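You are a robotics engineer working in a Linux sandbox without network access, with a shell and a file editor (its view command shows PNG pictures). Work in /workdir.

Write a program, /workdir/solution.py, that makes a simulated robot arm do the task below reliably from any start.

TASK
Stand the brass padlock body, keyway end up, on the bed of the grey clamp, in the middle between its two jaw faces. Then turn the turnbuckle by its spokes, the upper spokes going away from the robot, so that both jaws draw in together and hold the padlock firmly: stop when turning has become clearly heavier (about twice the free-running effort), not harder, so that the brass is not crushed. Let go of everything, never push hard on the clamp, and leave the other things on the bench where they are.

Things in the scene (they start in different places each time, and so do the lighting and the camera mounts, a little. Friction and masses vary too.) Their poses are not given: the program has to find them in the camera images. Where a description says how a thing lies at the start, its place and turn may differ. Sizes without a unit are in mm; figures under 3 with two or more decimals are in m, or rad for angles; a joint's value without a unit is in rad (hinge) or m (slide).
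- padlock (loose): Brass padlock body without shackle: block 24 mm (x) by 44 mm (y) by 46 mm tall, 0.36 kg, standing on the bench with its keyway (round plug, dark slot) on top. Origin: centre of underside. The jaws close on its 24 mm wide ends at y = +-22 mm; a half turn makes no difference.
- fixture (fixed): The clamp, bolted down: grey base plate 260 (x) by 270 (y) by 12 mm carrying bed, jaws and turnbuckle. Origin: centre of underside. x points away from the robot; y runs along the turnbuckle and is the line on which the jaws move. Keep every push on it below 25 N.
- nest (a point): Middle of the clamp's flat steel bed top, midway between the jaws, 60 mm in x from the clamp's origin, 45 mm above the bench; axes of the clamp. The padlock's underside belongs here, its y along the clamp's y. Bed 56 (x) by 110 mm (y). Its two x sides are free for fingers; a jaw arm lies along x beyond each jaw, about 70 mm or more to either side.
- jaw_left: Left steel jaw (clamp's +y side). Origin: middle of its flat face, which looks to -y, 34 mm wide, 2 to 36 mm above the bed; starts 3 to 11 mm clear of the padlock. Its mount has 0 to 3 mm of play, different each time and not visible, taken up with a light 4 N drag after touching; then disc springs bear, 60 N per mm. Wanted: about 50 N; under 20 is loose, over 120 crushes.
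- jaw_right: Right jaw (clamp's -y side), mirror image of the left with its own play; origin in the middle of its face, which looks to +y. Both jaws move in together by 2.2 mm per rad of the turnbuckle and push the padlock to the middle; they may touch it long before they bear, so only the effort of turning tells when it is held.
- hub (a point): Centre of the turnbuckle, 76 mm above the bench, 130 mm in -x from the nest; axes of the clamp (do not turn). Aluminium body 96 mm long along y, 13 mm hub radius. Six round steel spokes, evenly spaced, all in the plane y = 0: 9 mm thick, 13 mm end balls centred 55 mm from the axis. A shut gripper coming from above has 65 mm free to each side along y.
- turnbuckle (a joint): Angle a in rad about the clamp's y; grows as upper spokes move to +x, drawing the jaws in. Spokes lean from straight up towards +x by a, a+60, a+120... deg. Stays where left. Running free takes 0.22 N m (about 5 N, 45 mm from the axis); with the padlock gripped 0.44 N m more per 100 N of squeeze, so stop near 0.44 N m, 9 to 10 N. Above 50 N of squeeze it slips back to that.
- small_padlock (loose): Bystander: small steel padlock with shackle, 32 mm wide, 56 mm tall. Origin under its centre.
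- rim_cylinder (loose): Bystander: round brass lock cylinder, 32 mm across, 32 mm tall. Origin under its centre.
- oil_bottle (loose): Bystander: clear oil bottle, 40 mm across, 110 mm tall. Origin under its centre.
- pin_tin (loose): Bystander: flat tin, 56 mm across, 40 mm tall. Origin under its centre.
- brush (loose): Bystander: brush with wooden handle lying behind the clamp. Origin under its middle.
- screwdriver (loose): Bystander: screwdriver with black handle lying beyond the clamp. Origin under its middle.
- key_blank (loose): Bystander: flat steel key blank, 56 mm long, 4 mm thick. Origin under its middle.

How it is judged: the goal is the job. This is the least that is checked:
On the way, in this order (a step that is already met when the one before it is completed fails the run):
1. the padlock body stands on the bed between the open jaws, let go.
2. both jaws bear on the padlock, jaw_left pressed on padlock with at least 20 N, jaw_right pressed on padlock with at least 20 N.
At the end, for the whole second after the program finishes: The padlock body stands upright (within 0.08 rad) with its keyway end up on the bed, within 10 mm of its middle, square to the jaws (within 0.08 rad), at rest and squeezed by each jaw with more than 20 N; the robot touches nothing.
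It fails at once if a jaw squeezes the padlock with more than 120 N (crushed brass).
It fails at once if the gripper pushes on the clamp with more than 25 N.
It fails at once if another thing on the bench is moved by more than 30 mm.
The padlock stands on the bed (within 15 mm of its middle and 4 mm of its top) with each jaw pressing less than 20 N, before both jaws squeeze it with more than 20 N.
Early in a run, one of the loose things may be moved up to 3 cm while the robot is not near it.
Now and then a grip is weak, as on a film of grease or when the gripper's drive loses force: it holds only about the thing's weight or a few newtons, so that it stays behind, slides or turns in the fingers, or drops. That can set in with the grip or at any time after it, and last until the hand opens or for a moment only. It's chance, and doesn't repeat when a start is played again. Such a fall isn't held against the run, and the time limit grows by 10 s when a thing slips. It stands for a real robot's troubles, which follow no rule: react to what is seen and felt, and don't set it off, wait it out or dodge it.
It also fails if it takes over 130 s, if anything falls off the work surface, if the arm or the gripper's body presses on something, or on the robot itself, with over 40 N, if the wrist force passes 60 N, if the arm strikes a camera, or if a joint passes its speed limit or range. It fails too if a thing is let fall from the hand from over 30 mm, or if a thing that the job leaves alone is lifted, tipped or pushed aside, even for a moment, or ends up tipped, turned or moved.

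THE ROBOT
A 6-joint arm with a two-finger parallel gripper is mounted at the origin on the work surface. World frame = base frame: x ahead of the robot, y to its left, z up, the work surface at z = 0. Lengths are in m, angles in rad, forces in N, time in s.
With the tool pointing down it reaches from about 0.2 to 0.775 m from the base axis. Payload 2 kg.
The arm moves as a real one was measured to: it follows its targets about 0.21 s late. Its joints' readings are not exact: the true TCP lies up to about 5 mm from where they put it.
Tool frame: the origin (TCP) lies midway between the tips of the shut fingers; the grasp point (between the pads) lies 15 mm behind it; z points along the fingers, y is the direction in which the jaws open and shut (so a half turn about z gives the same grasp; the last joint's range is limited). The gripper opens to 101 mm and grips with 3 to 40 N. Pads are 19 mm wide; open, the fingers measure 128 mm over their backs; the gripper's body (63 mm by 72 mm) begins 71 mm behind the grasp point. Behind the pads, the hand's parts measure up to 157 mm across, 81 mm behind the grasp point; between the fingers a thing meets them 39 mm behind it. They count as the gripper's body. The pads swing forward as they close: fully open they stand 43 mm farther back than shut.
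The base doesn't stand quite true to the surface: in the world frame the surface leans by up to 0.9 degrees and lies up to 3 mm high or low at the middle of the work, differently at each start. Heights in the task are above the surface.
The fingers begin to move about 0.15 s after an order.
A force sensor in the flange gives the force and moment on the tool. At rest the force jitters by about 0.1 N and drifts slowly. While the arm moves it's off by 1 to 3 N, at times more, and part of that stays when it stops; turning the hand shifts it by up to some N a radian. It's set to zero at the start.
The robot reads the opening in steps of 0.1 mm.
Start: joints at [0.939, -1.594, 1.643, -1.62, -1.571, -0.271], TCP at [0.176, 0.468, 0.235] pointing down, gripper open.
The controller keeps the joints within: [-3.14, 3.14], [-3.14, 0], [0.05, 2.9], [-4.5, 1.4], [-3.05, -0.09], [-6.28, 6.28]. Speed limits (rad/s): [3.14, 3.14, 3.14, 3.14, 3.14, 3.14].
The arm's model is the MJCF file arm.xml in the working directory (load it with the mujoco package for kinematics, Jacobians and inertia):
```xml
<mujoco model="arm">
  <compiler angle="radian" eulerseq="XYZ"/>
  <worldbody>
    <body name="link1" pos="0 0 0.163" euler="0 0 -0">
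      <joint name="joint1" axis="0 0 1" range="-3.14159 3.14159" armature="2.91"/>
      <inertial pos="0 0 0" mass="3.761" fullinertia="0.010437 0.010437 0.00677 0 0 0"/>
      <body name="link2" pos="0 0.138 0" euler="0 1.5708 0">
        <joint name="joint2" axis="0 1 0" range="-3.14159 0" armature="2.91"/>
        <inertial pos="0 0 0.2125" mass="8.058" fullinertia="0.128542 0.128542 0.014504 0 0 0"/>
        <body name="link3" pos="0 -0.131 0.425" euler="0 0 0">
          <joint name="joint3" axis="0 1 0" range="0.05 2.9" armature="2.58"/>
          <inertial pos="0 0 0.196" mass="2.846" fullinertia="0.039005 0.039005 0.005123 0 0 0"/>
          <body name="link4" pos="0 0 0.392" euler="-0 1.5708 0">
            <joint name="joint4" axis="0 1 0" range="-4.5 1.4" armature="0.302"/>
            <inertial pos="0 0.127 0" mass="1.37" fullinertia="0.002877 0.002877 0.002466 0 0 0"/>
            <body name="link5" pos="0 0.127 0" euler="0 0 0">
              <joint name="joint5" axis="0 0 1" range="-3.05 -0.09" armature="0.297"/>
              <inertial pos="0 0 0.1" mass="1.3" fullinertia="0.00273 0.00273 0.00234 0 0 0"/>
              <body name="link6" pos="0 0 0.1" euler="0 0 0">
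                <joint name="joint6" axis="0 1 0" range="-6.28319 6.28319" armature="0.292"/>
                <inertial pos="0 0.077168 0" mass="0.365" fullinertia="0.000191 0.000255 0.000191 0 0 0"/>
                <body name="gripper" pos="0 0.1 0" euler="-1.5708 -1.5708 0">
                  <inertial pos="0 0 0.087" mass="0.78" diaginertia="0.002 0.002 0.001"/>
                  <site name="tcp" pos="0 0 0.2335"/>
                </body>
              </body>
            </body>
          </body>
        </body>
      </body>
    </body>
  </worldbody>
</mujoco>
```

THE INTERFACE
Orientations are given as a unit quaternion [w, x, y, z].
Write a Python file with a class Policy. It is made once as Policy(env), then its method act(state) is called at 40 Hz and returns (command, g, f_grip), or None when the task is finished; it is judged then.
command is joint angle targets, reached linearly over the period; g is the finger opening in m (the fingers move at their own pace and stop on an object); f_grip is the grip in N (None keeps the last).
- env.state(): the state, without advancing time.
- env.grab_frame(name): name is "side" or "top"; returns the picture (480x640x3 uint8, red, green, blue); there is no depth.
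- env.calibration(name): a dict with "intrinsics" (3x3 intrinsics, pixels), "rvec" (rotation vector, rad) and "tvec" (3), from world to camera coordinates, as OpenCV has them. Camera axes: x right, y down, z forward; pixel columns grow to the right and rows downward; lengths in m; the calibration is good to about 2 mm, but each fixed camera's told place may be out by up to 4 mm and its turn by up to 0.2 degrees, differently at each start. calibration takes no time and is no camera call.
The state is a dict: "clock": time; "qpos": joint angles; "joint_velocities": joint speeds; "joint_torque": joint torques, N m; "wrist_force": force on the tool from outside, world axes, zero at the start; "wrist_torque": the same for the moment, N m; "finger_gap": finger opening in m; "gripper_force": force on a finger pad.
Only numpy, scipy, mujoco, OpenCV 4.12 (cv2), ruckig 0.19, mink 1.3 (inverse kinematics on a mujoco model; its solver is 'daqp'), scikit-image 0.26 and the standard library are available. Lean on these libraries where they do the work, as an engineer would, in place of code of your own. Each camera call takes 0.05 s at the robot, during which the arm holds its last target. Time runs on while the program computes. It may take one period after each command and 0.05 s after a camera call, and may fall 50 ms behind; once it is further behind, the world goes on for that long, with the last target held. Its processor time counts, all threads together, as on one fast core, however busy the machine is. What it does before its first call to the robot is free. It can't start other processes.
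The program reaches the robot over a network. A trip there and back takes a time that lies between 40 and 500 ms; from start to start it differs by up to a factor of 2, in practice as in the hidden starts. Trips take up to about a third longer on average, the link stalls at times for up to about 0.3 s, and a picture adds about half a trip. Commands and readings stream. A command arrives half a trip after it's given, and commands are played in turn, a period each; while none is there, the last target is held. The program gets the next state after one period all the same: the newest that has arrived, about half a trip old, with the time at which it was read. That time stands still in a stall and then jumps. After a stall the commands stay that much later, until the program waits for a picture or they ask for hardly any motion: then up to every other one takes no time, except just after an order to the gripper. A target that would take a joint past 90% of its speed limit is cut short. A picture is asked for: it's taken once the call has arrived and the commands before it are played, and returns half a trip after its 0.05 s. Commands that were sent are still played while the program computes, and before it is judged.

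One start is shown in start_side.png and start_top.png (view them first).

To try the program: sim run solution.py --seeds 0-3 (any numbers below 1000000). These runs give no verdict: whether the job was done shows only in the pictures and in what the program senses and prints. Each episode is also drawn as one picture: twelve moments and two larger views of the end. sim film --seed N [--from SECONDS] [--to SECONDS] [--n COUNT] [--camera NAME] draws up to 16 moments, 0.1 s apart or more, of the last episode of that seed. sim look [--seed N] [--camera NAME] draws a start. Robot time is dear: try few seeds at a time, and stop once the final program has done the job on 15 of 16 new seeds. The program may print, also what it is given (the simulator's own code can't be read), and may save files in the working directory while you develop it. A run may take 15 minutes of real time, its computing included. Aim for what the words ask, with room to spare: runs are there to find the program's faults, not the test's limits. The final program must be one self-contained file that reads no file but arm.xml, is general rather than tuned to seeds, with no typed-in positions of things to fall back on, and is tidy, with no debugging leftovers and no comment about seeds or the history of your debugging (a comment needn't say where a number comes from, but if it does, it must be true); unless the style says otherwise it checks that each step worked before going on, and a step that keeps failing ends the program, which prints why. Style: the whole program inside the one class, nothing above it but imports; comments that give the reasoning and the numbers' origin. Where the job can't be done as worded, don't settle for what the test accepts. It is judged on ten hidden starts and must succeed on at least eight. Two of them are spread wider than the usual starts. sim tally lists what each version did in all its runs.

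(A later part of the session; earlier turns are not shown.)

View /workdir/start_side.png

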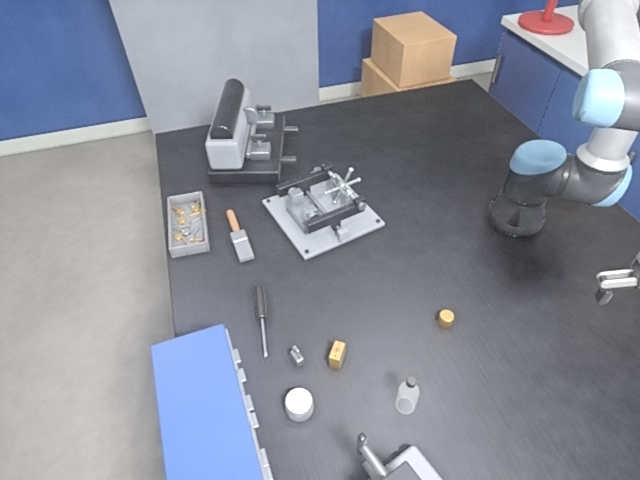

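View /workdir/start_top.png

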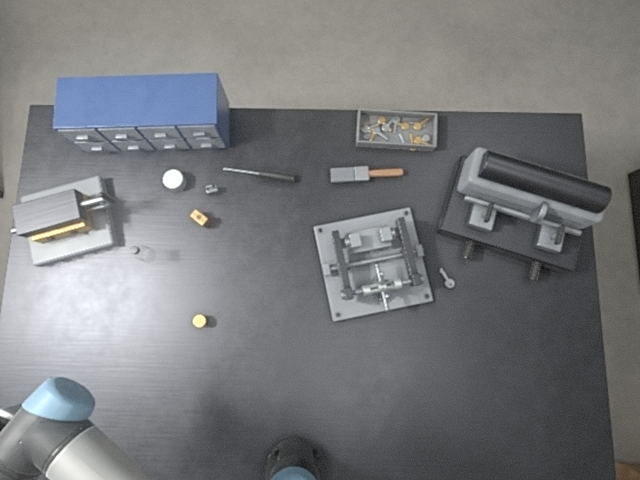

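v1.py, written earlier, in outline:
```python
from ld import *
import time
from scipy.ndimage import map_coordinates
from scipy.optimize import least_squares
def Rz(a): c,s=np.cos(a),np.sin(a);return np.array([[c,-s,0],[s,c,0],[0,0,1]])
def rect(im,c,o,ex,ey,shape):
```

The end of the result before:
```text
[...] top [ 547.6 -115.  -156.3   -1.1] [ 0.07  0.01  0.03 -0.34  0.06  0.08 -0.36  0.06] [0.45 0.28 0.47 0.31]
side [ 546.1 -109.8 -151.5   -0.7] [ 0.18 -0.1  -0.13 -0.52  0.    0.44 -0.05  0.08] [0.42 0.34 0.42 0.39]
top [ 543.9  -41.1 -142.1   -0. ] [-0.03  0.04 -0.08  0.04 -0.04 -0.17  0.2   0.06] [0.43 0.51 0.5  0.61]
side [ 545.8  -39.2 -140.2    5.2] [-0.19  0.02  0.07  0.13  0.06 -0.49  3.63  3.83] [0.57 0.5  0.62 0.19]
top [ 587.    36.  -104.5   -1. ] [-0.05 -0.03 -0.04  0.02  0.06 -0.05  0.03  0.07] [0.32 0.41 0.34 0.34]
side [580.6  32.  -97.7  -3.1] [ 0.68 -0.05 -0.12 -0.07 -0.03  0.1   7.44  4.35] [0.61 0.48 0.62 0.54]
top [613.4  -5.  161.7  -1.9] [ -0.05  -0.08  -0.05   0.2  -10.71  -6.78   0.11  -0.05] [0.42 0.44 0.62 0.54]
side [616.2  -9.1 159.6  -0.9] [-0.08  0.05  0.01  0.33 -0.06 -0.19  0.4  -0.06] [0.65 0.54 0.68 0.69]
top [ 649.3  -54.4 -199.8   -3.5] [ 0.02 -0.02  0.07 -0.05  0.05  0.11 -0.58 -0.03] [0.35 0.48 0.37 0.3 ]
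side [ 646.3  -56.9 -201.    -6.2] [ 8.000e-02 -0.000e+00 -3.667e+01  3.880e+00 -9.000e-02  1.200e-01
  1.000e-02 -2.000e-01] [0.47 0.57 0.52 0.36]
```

```bash
cd /workdir; cat > v3.py <<'E'
from v1 import *
from scipy.special import ndtr
S=np.array([[1,1],[1,-1],[-1,1],[-1,-1]])
def bolts(im,c,P,reach=5):
    g=np.log(cv2.cvtColor(im,cv2.COLOR_RGB2GRAY).astype('f4')+10)
    sm=cv2.GaussianBlur(g,(0,0),.8)
    ring=np.zeros((9,9),'u1');cv2.ellipse(ring,(4,4),(4,3),0,0,360,1)
    spot=cv2.erode(sm,ring)-sm
    b=cv2.GaussianBlur(np.maximum(cv2.medianBlur(cv2.GaussianBlur(im[...,1],(0,0),.5),9).astype('f4')-im[...,1],0),(0,0),1.1)
    out=[]
    for uv in proj(c,P):
        u,v=np.round(uv).astype(int);w=spot[v-reach:v+reach+1,u-reach:u+reach+1]
        j,i=np.unravel_index(w.argmax(),w.shape);u+=i-reach;v+=j-reach
        k=np.clip(sm[v,u]+w.max()-g[v-3:v+4,u-3:u+4],0,None)*(np.hypot(*np.mgrid[-3:4,-3:4])<3.1)+1e-9
        out.append([u+k.sum(0)@np.arange(-3,4)/k.sum(),v+k.sum(1)@np.arange(-3,4)/k.sum(),w.max()])
    return np.array(out)
if __name__=='__main__':
  np.set_printoptions(suppress=True,linewidth=200)
  for d in D:
    b=coarse(d)
    P=np.c_[S*[.115,.12],[.014]*4]@Rz(b[3]).T+[b[1],b[2],0]
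    for n in('top','side'):
        oo=bolts(d[n][0],cam(d,n),P)
        def f(p): return ((proj(cam(d,n),np.c_[S*[.115,.12],[.014]*4]@Rz(p[2]).T+[p[0],p[1],p[3]])-oo[:,:2])*(oo[:,2:]>.12)).ravel()
        s=least_squares(f,[*b[1:],0],loss='cauchy',f_scale=.3,x_scale=.01);print(n,(s.x*1e3).round(1),s.fun.round(2),oo[:,2].round(2))
E
python v3.py
```

```text
top [ 550.2  -66.3 -215.1    0.7] [ 0.15  0.26  0.02 -0.36 -0.14 -0.01 -0.02  0.01] [0.61 0.29 0.44 0.27]
side [ 544.   -69.  -213.5   -1.4] [ 0.13  0.   -0.06 -0.84 -0.06  0.08  0.   -0.  ] [0.44 0.15 0.42 0.01]
top [623.6  -5.6 197.6  -5.7] [-0.13 -0.05 -0.02  0.    0.33 -0.07 -0.03  0.15] [0.22 0.22 0.19 0.2 ]
side [626.4 -11.6 199.3  -1.8] [ 0.1  -0.17 -0.11 -0.3   0.13  0.32 -0.16  0.37] [0.31 0.2  0.26 0.21]
top [ 445.3 -245.6 -181.2   -4.6] [-0.07  0.1   0.01  0.06 -0.07 -0.18  0.15 -0.01] [0.51 0.48 0.43 0.17]
side [ 445.9 -244.5 -185.1   -7.6] [ 0. -0. -0.  0. -0. -0.  0.  0.] [ 0.46 -0.04  0.38  0.01]
top [ 500.5 -149.8   36.9   -1.9] [ 0.07  0.12 -0.1  -0.03 -0.18 -0.13  0.27  0.04] [0.51 0.32 0.33 0.17]
side [ 496.8 -149.2   22.1   -4.6] [ 0. -0. -0.  0.  0.  0. -0.  0.] [0.75 0.04 0.49 0.05]
top [543.4  31.6 -97.7  -1.9] [-0.16 -0.11  0.09  0.09  0.17  0.06 -0.1  -0.04] [0.36 0.45 0.54 0.3 ]
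side [ 543.1   29.6 -103.1   -2.7] [ 0.08 -0.01  0.   -0.   -0.08  0.69 -0.01 -0.15] [0.43 0.07 0.51 0.13]
top [ 545.8  -53.  -187.5   -1. ] [ 0.04 -0.16 -0.03 -0.06  0.17  0.17 -0.47  0.05] [0.5  0.34 0.42 0.21]
side [ 550.9  -46.7 -177.4    7. ] [-0.05 -0.09 -0.    0.    0.7   0.01 -0.08  0.09] [0.46 0.06 0.5  0.13]
top [543.  -38.3 124.5  -0.1] [ 0.06  0.03 -0.03  0.   -0.09 -0.    0.06 -0.03] [0.65 0.4  0.49 0.39]
side [540.9 -39.7 127.7   2.5] [ 0.11 -0.19 -0.14 -0.    0.    0.23 -0.    0.  ] [ 0.3   0.15  0.39 -0.06]
top [ 645.9  -98.  -120.7   -0.8] [ 0.09  0.27  0.06 -0.19 -0.1  -0.01 -0.04  0.  ] [0.49 0.38 0.48 0.49]
side [ 648.1  -97.2 -119.9    0.7] [ 0.12  0.2   0.05 -0.14 -0.15  0.06 -0.03 -0.74] [0.58 0.15 0.46 0.17]
top [ 540.3 -150.6  -51.3    3.3] [-0.02  0.11  0.13 -0.29  0.06 -0.01 -0.31  0.06] [0.36 0.56 0.37 0.22]
side [ 539.9 -150.7  -49.    -2.1] [ 0.64  0.02 -0.06 -0.1  -0.09  0.1   5.43 -2.97] [0.54 0.25 0.57 0.2 ]
top [641.7 -93.6 122.4  -3. ] [ 0.04  0.02 -0.08 -0.01 -0.05 -0.06  0.1   0.04] [0.52 0.48 0.4  0.54]
side [638.5 -90.8 127.6  -5.8] [ 0.1  -0.16 -0.11 -0.28  0.1   0.2  -0.13  0.27] [0.41 0.17 0.47 0.18]
top [ 605.9  -90.3 -204.6   -0.5] [-0.06  0.05  0.01  0.03 -0.01 -0.1   0.06  0.02] [0.44 0.42 0.37 0.31]
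side [ 613.5  -90.4 -210.2   -1.5] [-0. -0.  0.  0. -0.  0.  0. -0.] [0.38 0.1  0.36 0.01]
top [ 547.2 -114.8 -159.1   -1.3] [ 0.13  0.03 -0.04 -0.07 -0.07  0.04 -0.    0.  ] [0.42 0.15 0.41 0.08]
side [ 544.2 -115.4 -144.7   -6.8] [ 0.84 -0.06 -0.08 -0.05 -0.03  0.11  0.    0.  ] [ 0.34  0.12  0.34 -0.01]
top [ 543.9  -41.1 -142.3    0.2] [-0.01  0.05 -0.08  0.   -0.03 -0.17  0.15  0.08] [0.41 0.45 0.42 0.6 ]
side [ 546.   -38.2 -143.7    5.8] [-0.42  0.07  0.14  0.09  0.04 -0.2   0.   -0.  ] [ 0.53  0.29  0.48 -0.03]
top [ 586.9   36.  -103.8   -0.3] [-0.06 -0.04 -0.06 -0.04  0.17 -0.07 -0.02  0.3 ] [0.22 0.4  0.26 0.28]
side [ 581.7   35.5 -103.1    1.9] [ 0.15 -0.16 -0.14 -0.5   0.06  0.37 -0.1   0.13] [0.49 0.32 0.42 0.29]
top [612.8  -4.9 162.5  -0. ] [-0.19 -0.01 -0.04  0.15  0.04 -0.33  0.18  0.05] [0.4  0.36 0.43 0.45]
side [616.2  -9.1 159.2  -1.1] [-0.07  0.02 -0.02  0.35 -0.05 -0.16  0.31 -0.04] [0.57 0.36 0.59 0.24]
top [ 649.6  -54.3 -200.3   -4.4] [ 0.01  0.01 -0.   -0.01 -0.01  0.   -0.   -0.  ] [0.29 0.46 0.28 0.12]
side [ 645.9  -57.8 -201.4   -7.3] [ 0.24  0.   -0.09 -0.16 -0.08  0.12  0.    0.  ] [0.41 0.16 0.46 0.  ]
```

```bash
cd /workdir; cat > v4.py <<'E'
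from v3 import *
from scipy.spatial.transform import Rotation as Rot
H=np.array([.012,.022,.023])
def cover(c,R,p,half,U,sig):
    K,Rc,t=c;eye=R.T@(-Rc.T@t-p);out=[]
    for k in range(3):
        i,j=(k+1)%3,(k+2)%3;q=np.zeros((4,3));q[:,k]=np.sign(eye[k]);q[:,i]=[1,1,-1,-1];q[:,j]=[1,-1,-1,1]
        q=proj(c,(q*half)@R.T+p);e=np.roll(q,-1,0)-q;n=e[:,::-1]*[1,-1]/np.linalg.norm(e,axis=1)[:,None]
        n*=np.sign(((q.mean(0)-q)*n).sum(1))[:,None]
        f=ndtr((U@n.T-(q*n).sum(1))/sig)
        out.append(np.clip(f[:,0]+f[:,2]-1,0,1)*np.clip(f[:,1]+f[:,3]-1,0,1)*(abs(eye[k])>half[k]))
    return np.array(out).T
def fit(im,c,p,yaw,sig=1.6,mode=0):
    uv=np.round(proj(c,p)).astype(int);K,Rc,t=c;h=int(.04*K[0,0]/(Rc@p+t)[2])+3
    U=np.mgrid[-h:h+1,-h:h+1].reshape(2,-1).T+uv;px=im[U[:,1],U[:,0]].astype(float)
    y=px[:,1]-px[:,2];y-=np.median(y[y<15])
    def res(x):
        A=cover(c,Rz(yaw+x[2]*.05),p+np.r_[x[:2]*.002,0],H,U,sig)
        return np.r_[(A@x[3:6]-y)/3,(x[3:5]-.7*x[5])/5]
    s=least_squares(res,[0,0,0,50,50,70],loss='soft_l1',x_scale=[1,1,1,10,10,10],max_nfev=15,ftol=1e-3)
    return p+np.r_[s.x[:2]*.002,0],yaw+s.x[2]*.05,s.cost/len(y),s.x[3:],(s.fun[:-2].reshape(2*h+1,-1).T)
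def cands(d):
    im=d['top'][0].astype('f4');ch=np.clip(im[...,1]-im[...,2],0,60)/60
    s=.003;o=np.array([.1,-.6,.04])
    r=rect(ch,cam(d,'top'),o,np.array([s,0,0]),np.array([0,s,0]),(240,400))
    n=12;X,Y=np.meshgrid(np.arange(-n,n+1)*s,np.arange(-n,n+1)*s);M=[];A=np.radians(np.arange(-90,90,10))
    for a in A:
        x=np.cos(a)*X+np.sin(a)*Y;y=-np.sin(a)*X+np.cos(a)*Y
        T=(ndtr((.013-abs(x))/.003)*ndtr((.025-abs(y))/.003)).astype('f4')
        M.append(cv2.filter2D(r,-1,2*T)/(T*T).sum()-cv2.filter2D(r*r,-1,((abs(x)<.021)&(abs(y)<.033)).astype('f4'))/(T*T).sum())
    M=np.array(M);m=M.max(0);out=[]
    for k in range(3):
        _,v,_,l=cv2.minMaxLoc(m);out.append((v,np.array([o[0]+l[0]*s,o[1]+l[1]*s,.023]),A[M[:,l[1],l[0]].argmax()]));cv2.circle(m,l,8,-1,-1)
    return out
if __name__=='__main__':
  np.set_printoptions(suppress=True,linewidth=200,precision=3);ims=[]
  for d in D:
    t=time.time();C=cands(d);print([round(c[0],2) for c in C],time.time()-t)
    for v,p,a in C[:2]:
      for n in('top','side'):
        t=time.time();r=fit(d[n][0],cam(d,n),p,a);print('  ',n,r[0][:2]*1e3,round(np.degrees(r[1]),1),round(r[2],2),r[3].round(),round(time.time()-t,2))
        if v==C[0][0]: ims.append(cv2.resize(np.clip(128+r[4]*15,0,255).astype('u1'),(200,200),interpolation=0))
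  cv2.imwrite('/tmp/z.png',cv2.vconcat([cv2.hconcat(ims[i*8:i*8+8]) for i in range(4)]))
E
python v4.py
```

View /tmp/z.png

```text
[0.97, 0.87, 0.79] 0.35102319717407227
   top [517.445 400.283] 14.6 0.18 [28. 26. 66.] 0.07
   side [508.68  393.731] 14.5 0.3 [37. 40. 65.] 0.09
   top [606.303 606.88 ] 17.0 0.86 [10. 41. 53.] 0.08
Traceback (most recent call last):
  File "/workdir/v4.py", line 41, in <module>
    t=time.time();r=fit(d[n][0],cam(d,n),p,a);print('  ',n,r[0][:2]*1e3,round(np.degrees(r[1]),1),round(r[2],2),r[3].round(),round(time.time()-t,2))
                    ~~~^^^^^^^^^^^^^^^^^^^^^^
  File "/workdir/v4.py", line 15, in fit
    U=np.mgrid[-h:h+1,-h:h+1].reshape(2,-1).T+uv;px=im[U[:,1],U[:,0]].astype(float)
                                                    ~~^^^^^^^^^^^^^^^
IndexError: index 505 is out of bounds for axis 0 with size 480
```

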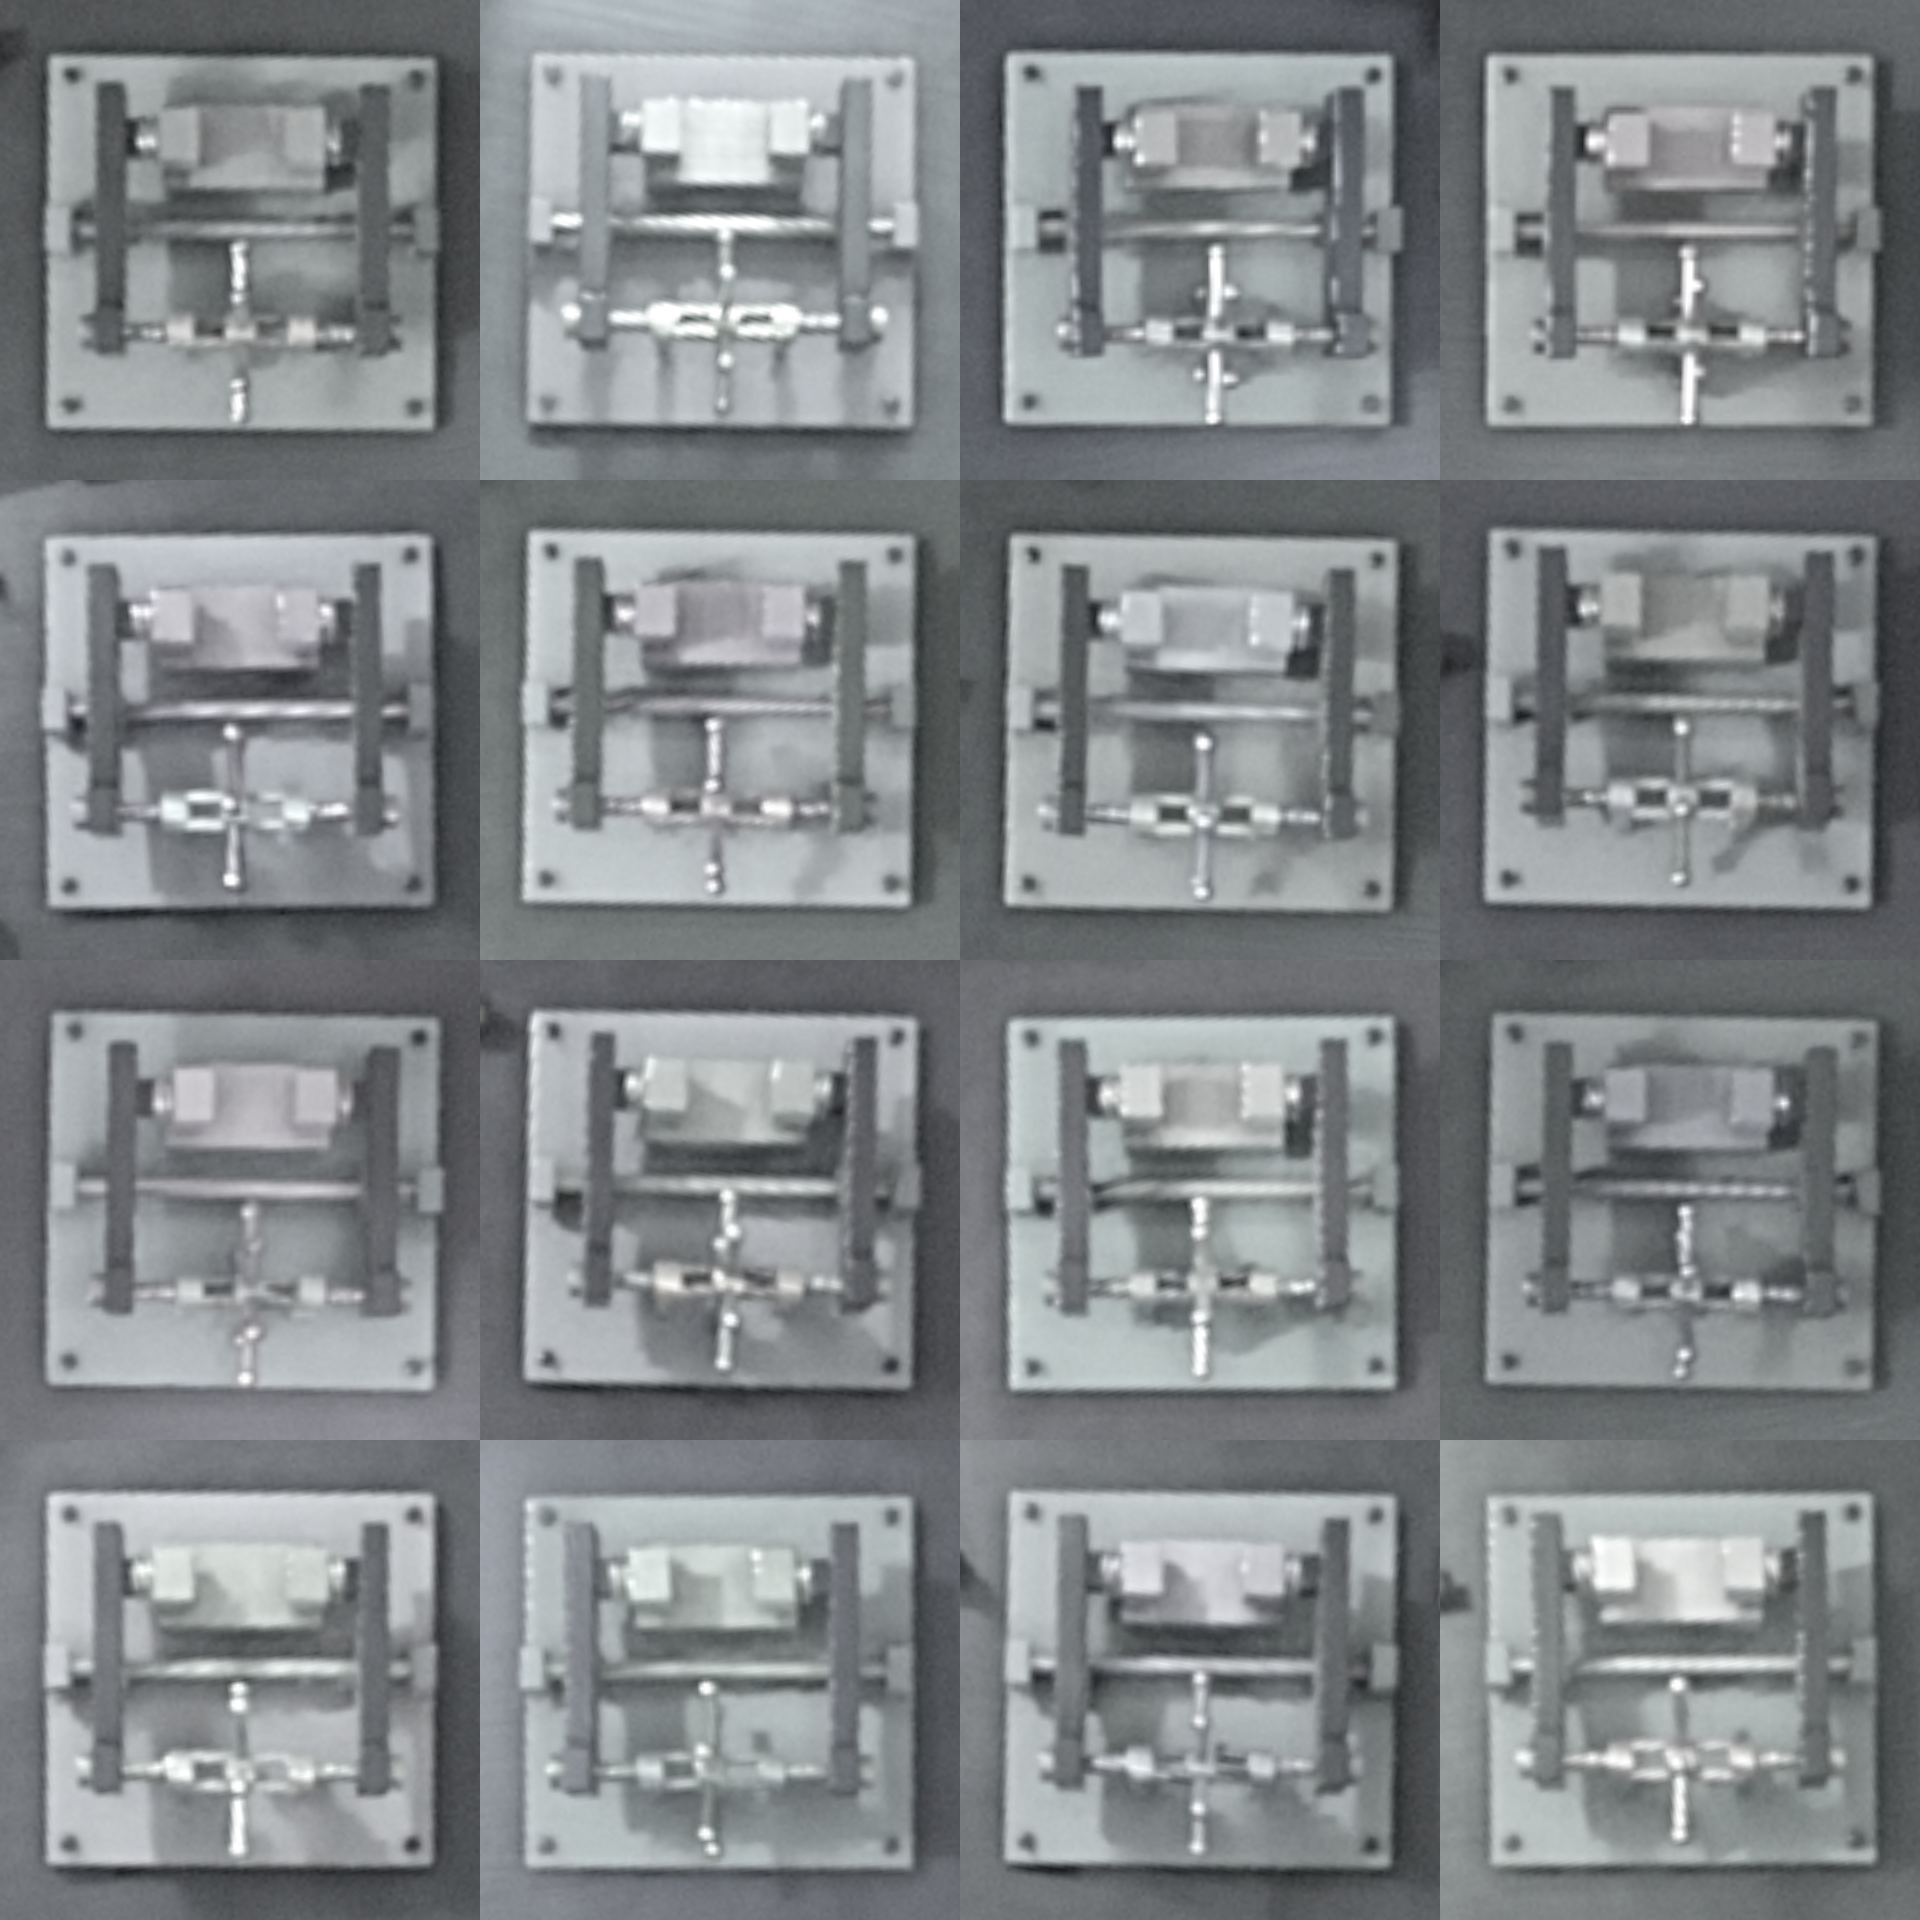

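```bash
cd /workdir; sed -i 's/M=np.array(M);m=M.max(0);out=\[\]/M=np.array(M);m=M.max(0);out=[];m[np.hypot(*np.meshgrid(o[0]+s*np.arange(240),o[1]+s*np.arange(400)))>.78]=-1/' v4.py; python v4.py
```

View /tmp/z.png

```text
[0.97, 0.79, 0.5] 0.33168911933898926
   top [517.445 400.283] 14.6 0.18 [28. 26. 66.] 0.04
   side [508.68  393.731] 14.5 0.3 [37. 40. 65.] 0.09
   top [338.882 307.179] 1.8 0.77 [45. -3. 64.] 0.06
   side [341.879 321.376] -30.5 0.49 [33. 15. 65.] 0.13
[0.94, 0.74, 0.46] 0.32038211822509766
   top [478.397 325.276] -15.8 0.17 [41. 23. 58.] 0.08
   side [481.263 319.552] -13.7 0.24 [24. 36. 58.] 0.06
   top [339.911 290.261] 0.4 0.65 [41. -6. 53.] 0.07
   side [351.61  302.922] -23.8 0.52 [34.  4. 57.] 0.12
[0.96, 0.77, 0.44] 0.3140420913696289
   top [478.948 293.18 ] -38.2 0.21 [51. 30. 69.] 0.04
   side [480.725 294.078] -37.6 0.31 [71. 52. 71.] 0.04
   top [338.818 303.889] -17.4 0.79 [29. -7. 66.] 0.08
   side [353.09  325.011] -30.4 0.55 [34. 13. 72.] 0.1
[0.94, 0.79, 0.51] 0.2789781093597412
   top [543.485 162.007] -23.6 0.11 [39. 31. 56.] 0.04
   side [542.441 164.687] -25.2 0.26 [62. 50. 61.] 0.04
   top [366.12  327.129] -7.6 0.69 [42. -3. 63.] 0.06
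   side [378.709 352.45 ] -34.0 0.47 [31. 10. 67.] 0.12
[0.97, 0.78, 0.48] 0.29688024520874023
   top [449.101 258.139] -41.7 0.13 [41. 31. 62.] 0.05
   side [448.107 253.448] -41.7 0.38 [56. 45. 63.] 0.05
   top [401.467 361.902] -23.8 0.7 [17. -4. 60.] 0.07
   side [410.426 376.152] -44.4 0.59 [52. 10. 75.] 0.15
[0.97, 0.81, 0.65] 0.3346741199493408
   top [445.901 364.605] 3.1 0.19 [37. 20. 65.] 0.05
   side [446.254 364.12 ] 2.0 0.32 [29. 30. 57.] 0.07
   top [375.25  292.807] -3.0 0.67 [42. -7. 60.] 0.06
   side [387.25  309.425] -33.6 0.45 [21.  8. 58.] 0.13
[0.95, 0.78, 0.64] 0.3338146209716797
   top [534.36  200.768] -13.7 0.11 [37. 27. 57.] 0.05
   side [530.726 197.522] -14.2 0.24 [26. 40. 60.] 0.07
   top [373.397 279.824] 0.0 0.75 [42. -8. 61.] 0.05
   side [380.234 294.592] -30.5 0.44 [19.  7. 62.] 0.12
[0.96, 0.76, 0.43] 0.33148789405822754
   top [376.082 307.91 ] 28.2 0.87 [31. 27. 67.] 0.04
   side [375.488 305.073] 34.6 2.24 [39. 49. 67.] 0.05
   top [323.936 278.316] -0.3 1.66 [46. -6. 65.] 0.06
   side [334.071 297.612] -27.4 3.01 [65. 15. 64.] 0.06
[0.93, 0.74, 0.45] 0.3305039405822754
   top [493.804 342.398] -5.1 0.23 [44. 19. 58.] 0.04
   side [496.055 345.038] -6.1 0.42 [23. 16. 74.] 0.08
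   top [366.838 297.745] 21.9 0.78 [14. -7. 63.] 0.06
   side [376.067 318.134] -26.8 0.57 [27.  6. 66.] 0.13
[0.95, 0.75, 0.44] 0.33443379402160645
   top [555.078 248.275] 9.9 0.15 [27. 28. 65.] 0.05
   side [552.271 253.118] 8.9 0.29 [31. 33. 66.] 0.05
   top [326.401 292.153] -23.6 0.68 [ 22. -11.  55.] 0.09
   side [336.728 311.595] -44.2 0.5 [55.  8. 72.] 0.12
[0.97, 0.75, 0.41] 0.2981259822845459
   top [499.543 263.999] -48.3 0.16 [40. 25. 67.] 0.03
   side [508.816 265.121] -47.1 0.25 [26. 37. 61.] 0.08
   top [374.53  257.462] -8.7 0.73 [43. -9. 62.] 0.05
   side [370.178 246.595] -34.4 0.72 [91. 72.  1.] 0.12
[0.94, 0.8, 0.46] 0.33908963203430176
   top [493.287 218.447] 24.0 0.11 [26. 29. 55.] 0.05
   side [489.68  219.547] 22.4 0.31 [37. 37. 62.] 0.05
   top [336.951 337.147] 4.3 0.7 [41. -4. 61.] 0.08
   side [341.996 355.595] -35.2 0.5 [28. 10. 66.] 0.12
[0.95, 0.73, 0.63] 0.34747862815856934
   top [538.359 266.225] -20.5 0.17 [53. 24. 60.] 0.05
   side [537.168 267.137] -19.5 0.22 [93. 37. 57.] 0.06
   top [396.417 286.086] -30.7 0.63 [21. -8. 51.] 0.11
   side [408.091 305.587] -40.2 0.46 [30.  9. 63.] 0.14
[0.95, 0.74, 0.44] 0.34784412384033203
   top [477.538 367.113] -23.2 0.22 [40. 24. 68.] 0.05
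   side [470.396 362.269] -22.9 0.23 [23. 41. 62.] 0.1
   top [371.144 273.181] -21.5 0.68 [21. -8. 59.] 0.12
   side [375.506 286.732] -39.0 0.43 [48.  8. 67.] 0.15
[0.96, 0.77, 0.57] 0.3619530200958252
   top [461.842 309.958] 26.0 0.18 [34. 25. 66.] 0.06
   side [466.612 307.951] 25.6 0.42 [43. 27. 60.] 0.09
   top [357.2   289.934] -34.7 0.72 [ 26. -14.  58.] 0.11
   side [376.257 306.343] -38.3 0.39 [53. 11. 63.] 0.16
[0.96, 0.79, 0.48] 0.3544943332672119
   top [472.26  121.839] -12.1 0.12 [42. 28. 59.] 0.06
   side [469.842 123.709] -11.7 0.24 [31. 41. 56.] 0.07
   top [394.263 317.637] -31.8 0.66 [ 20. -10.  57.] 0.12
   side [404.521 335.01 ] -41.1 0.4 [69.  8. 61.] 0.15
```

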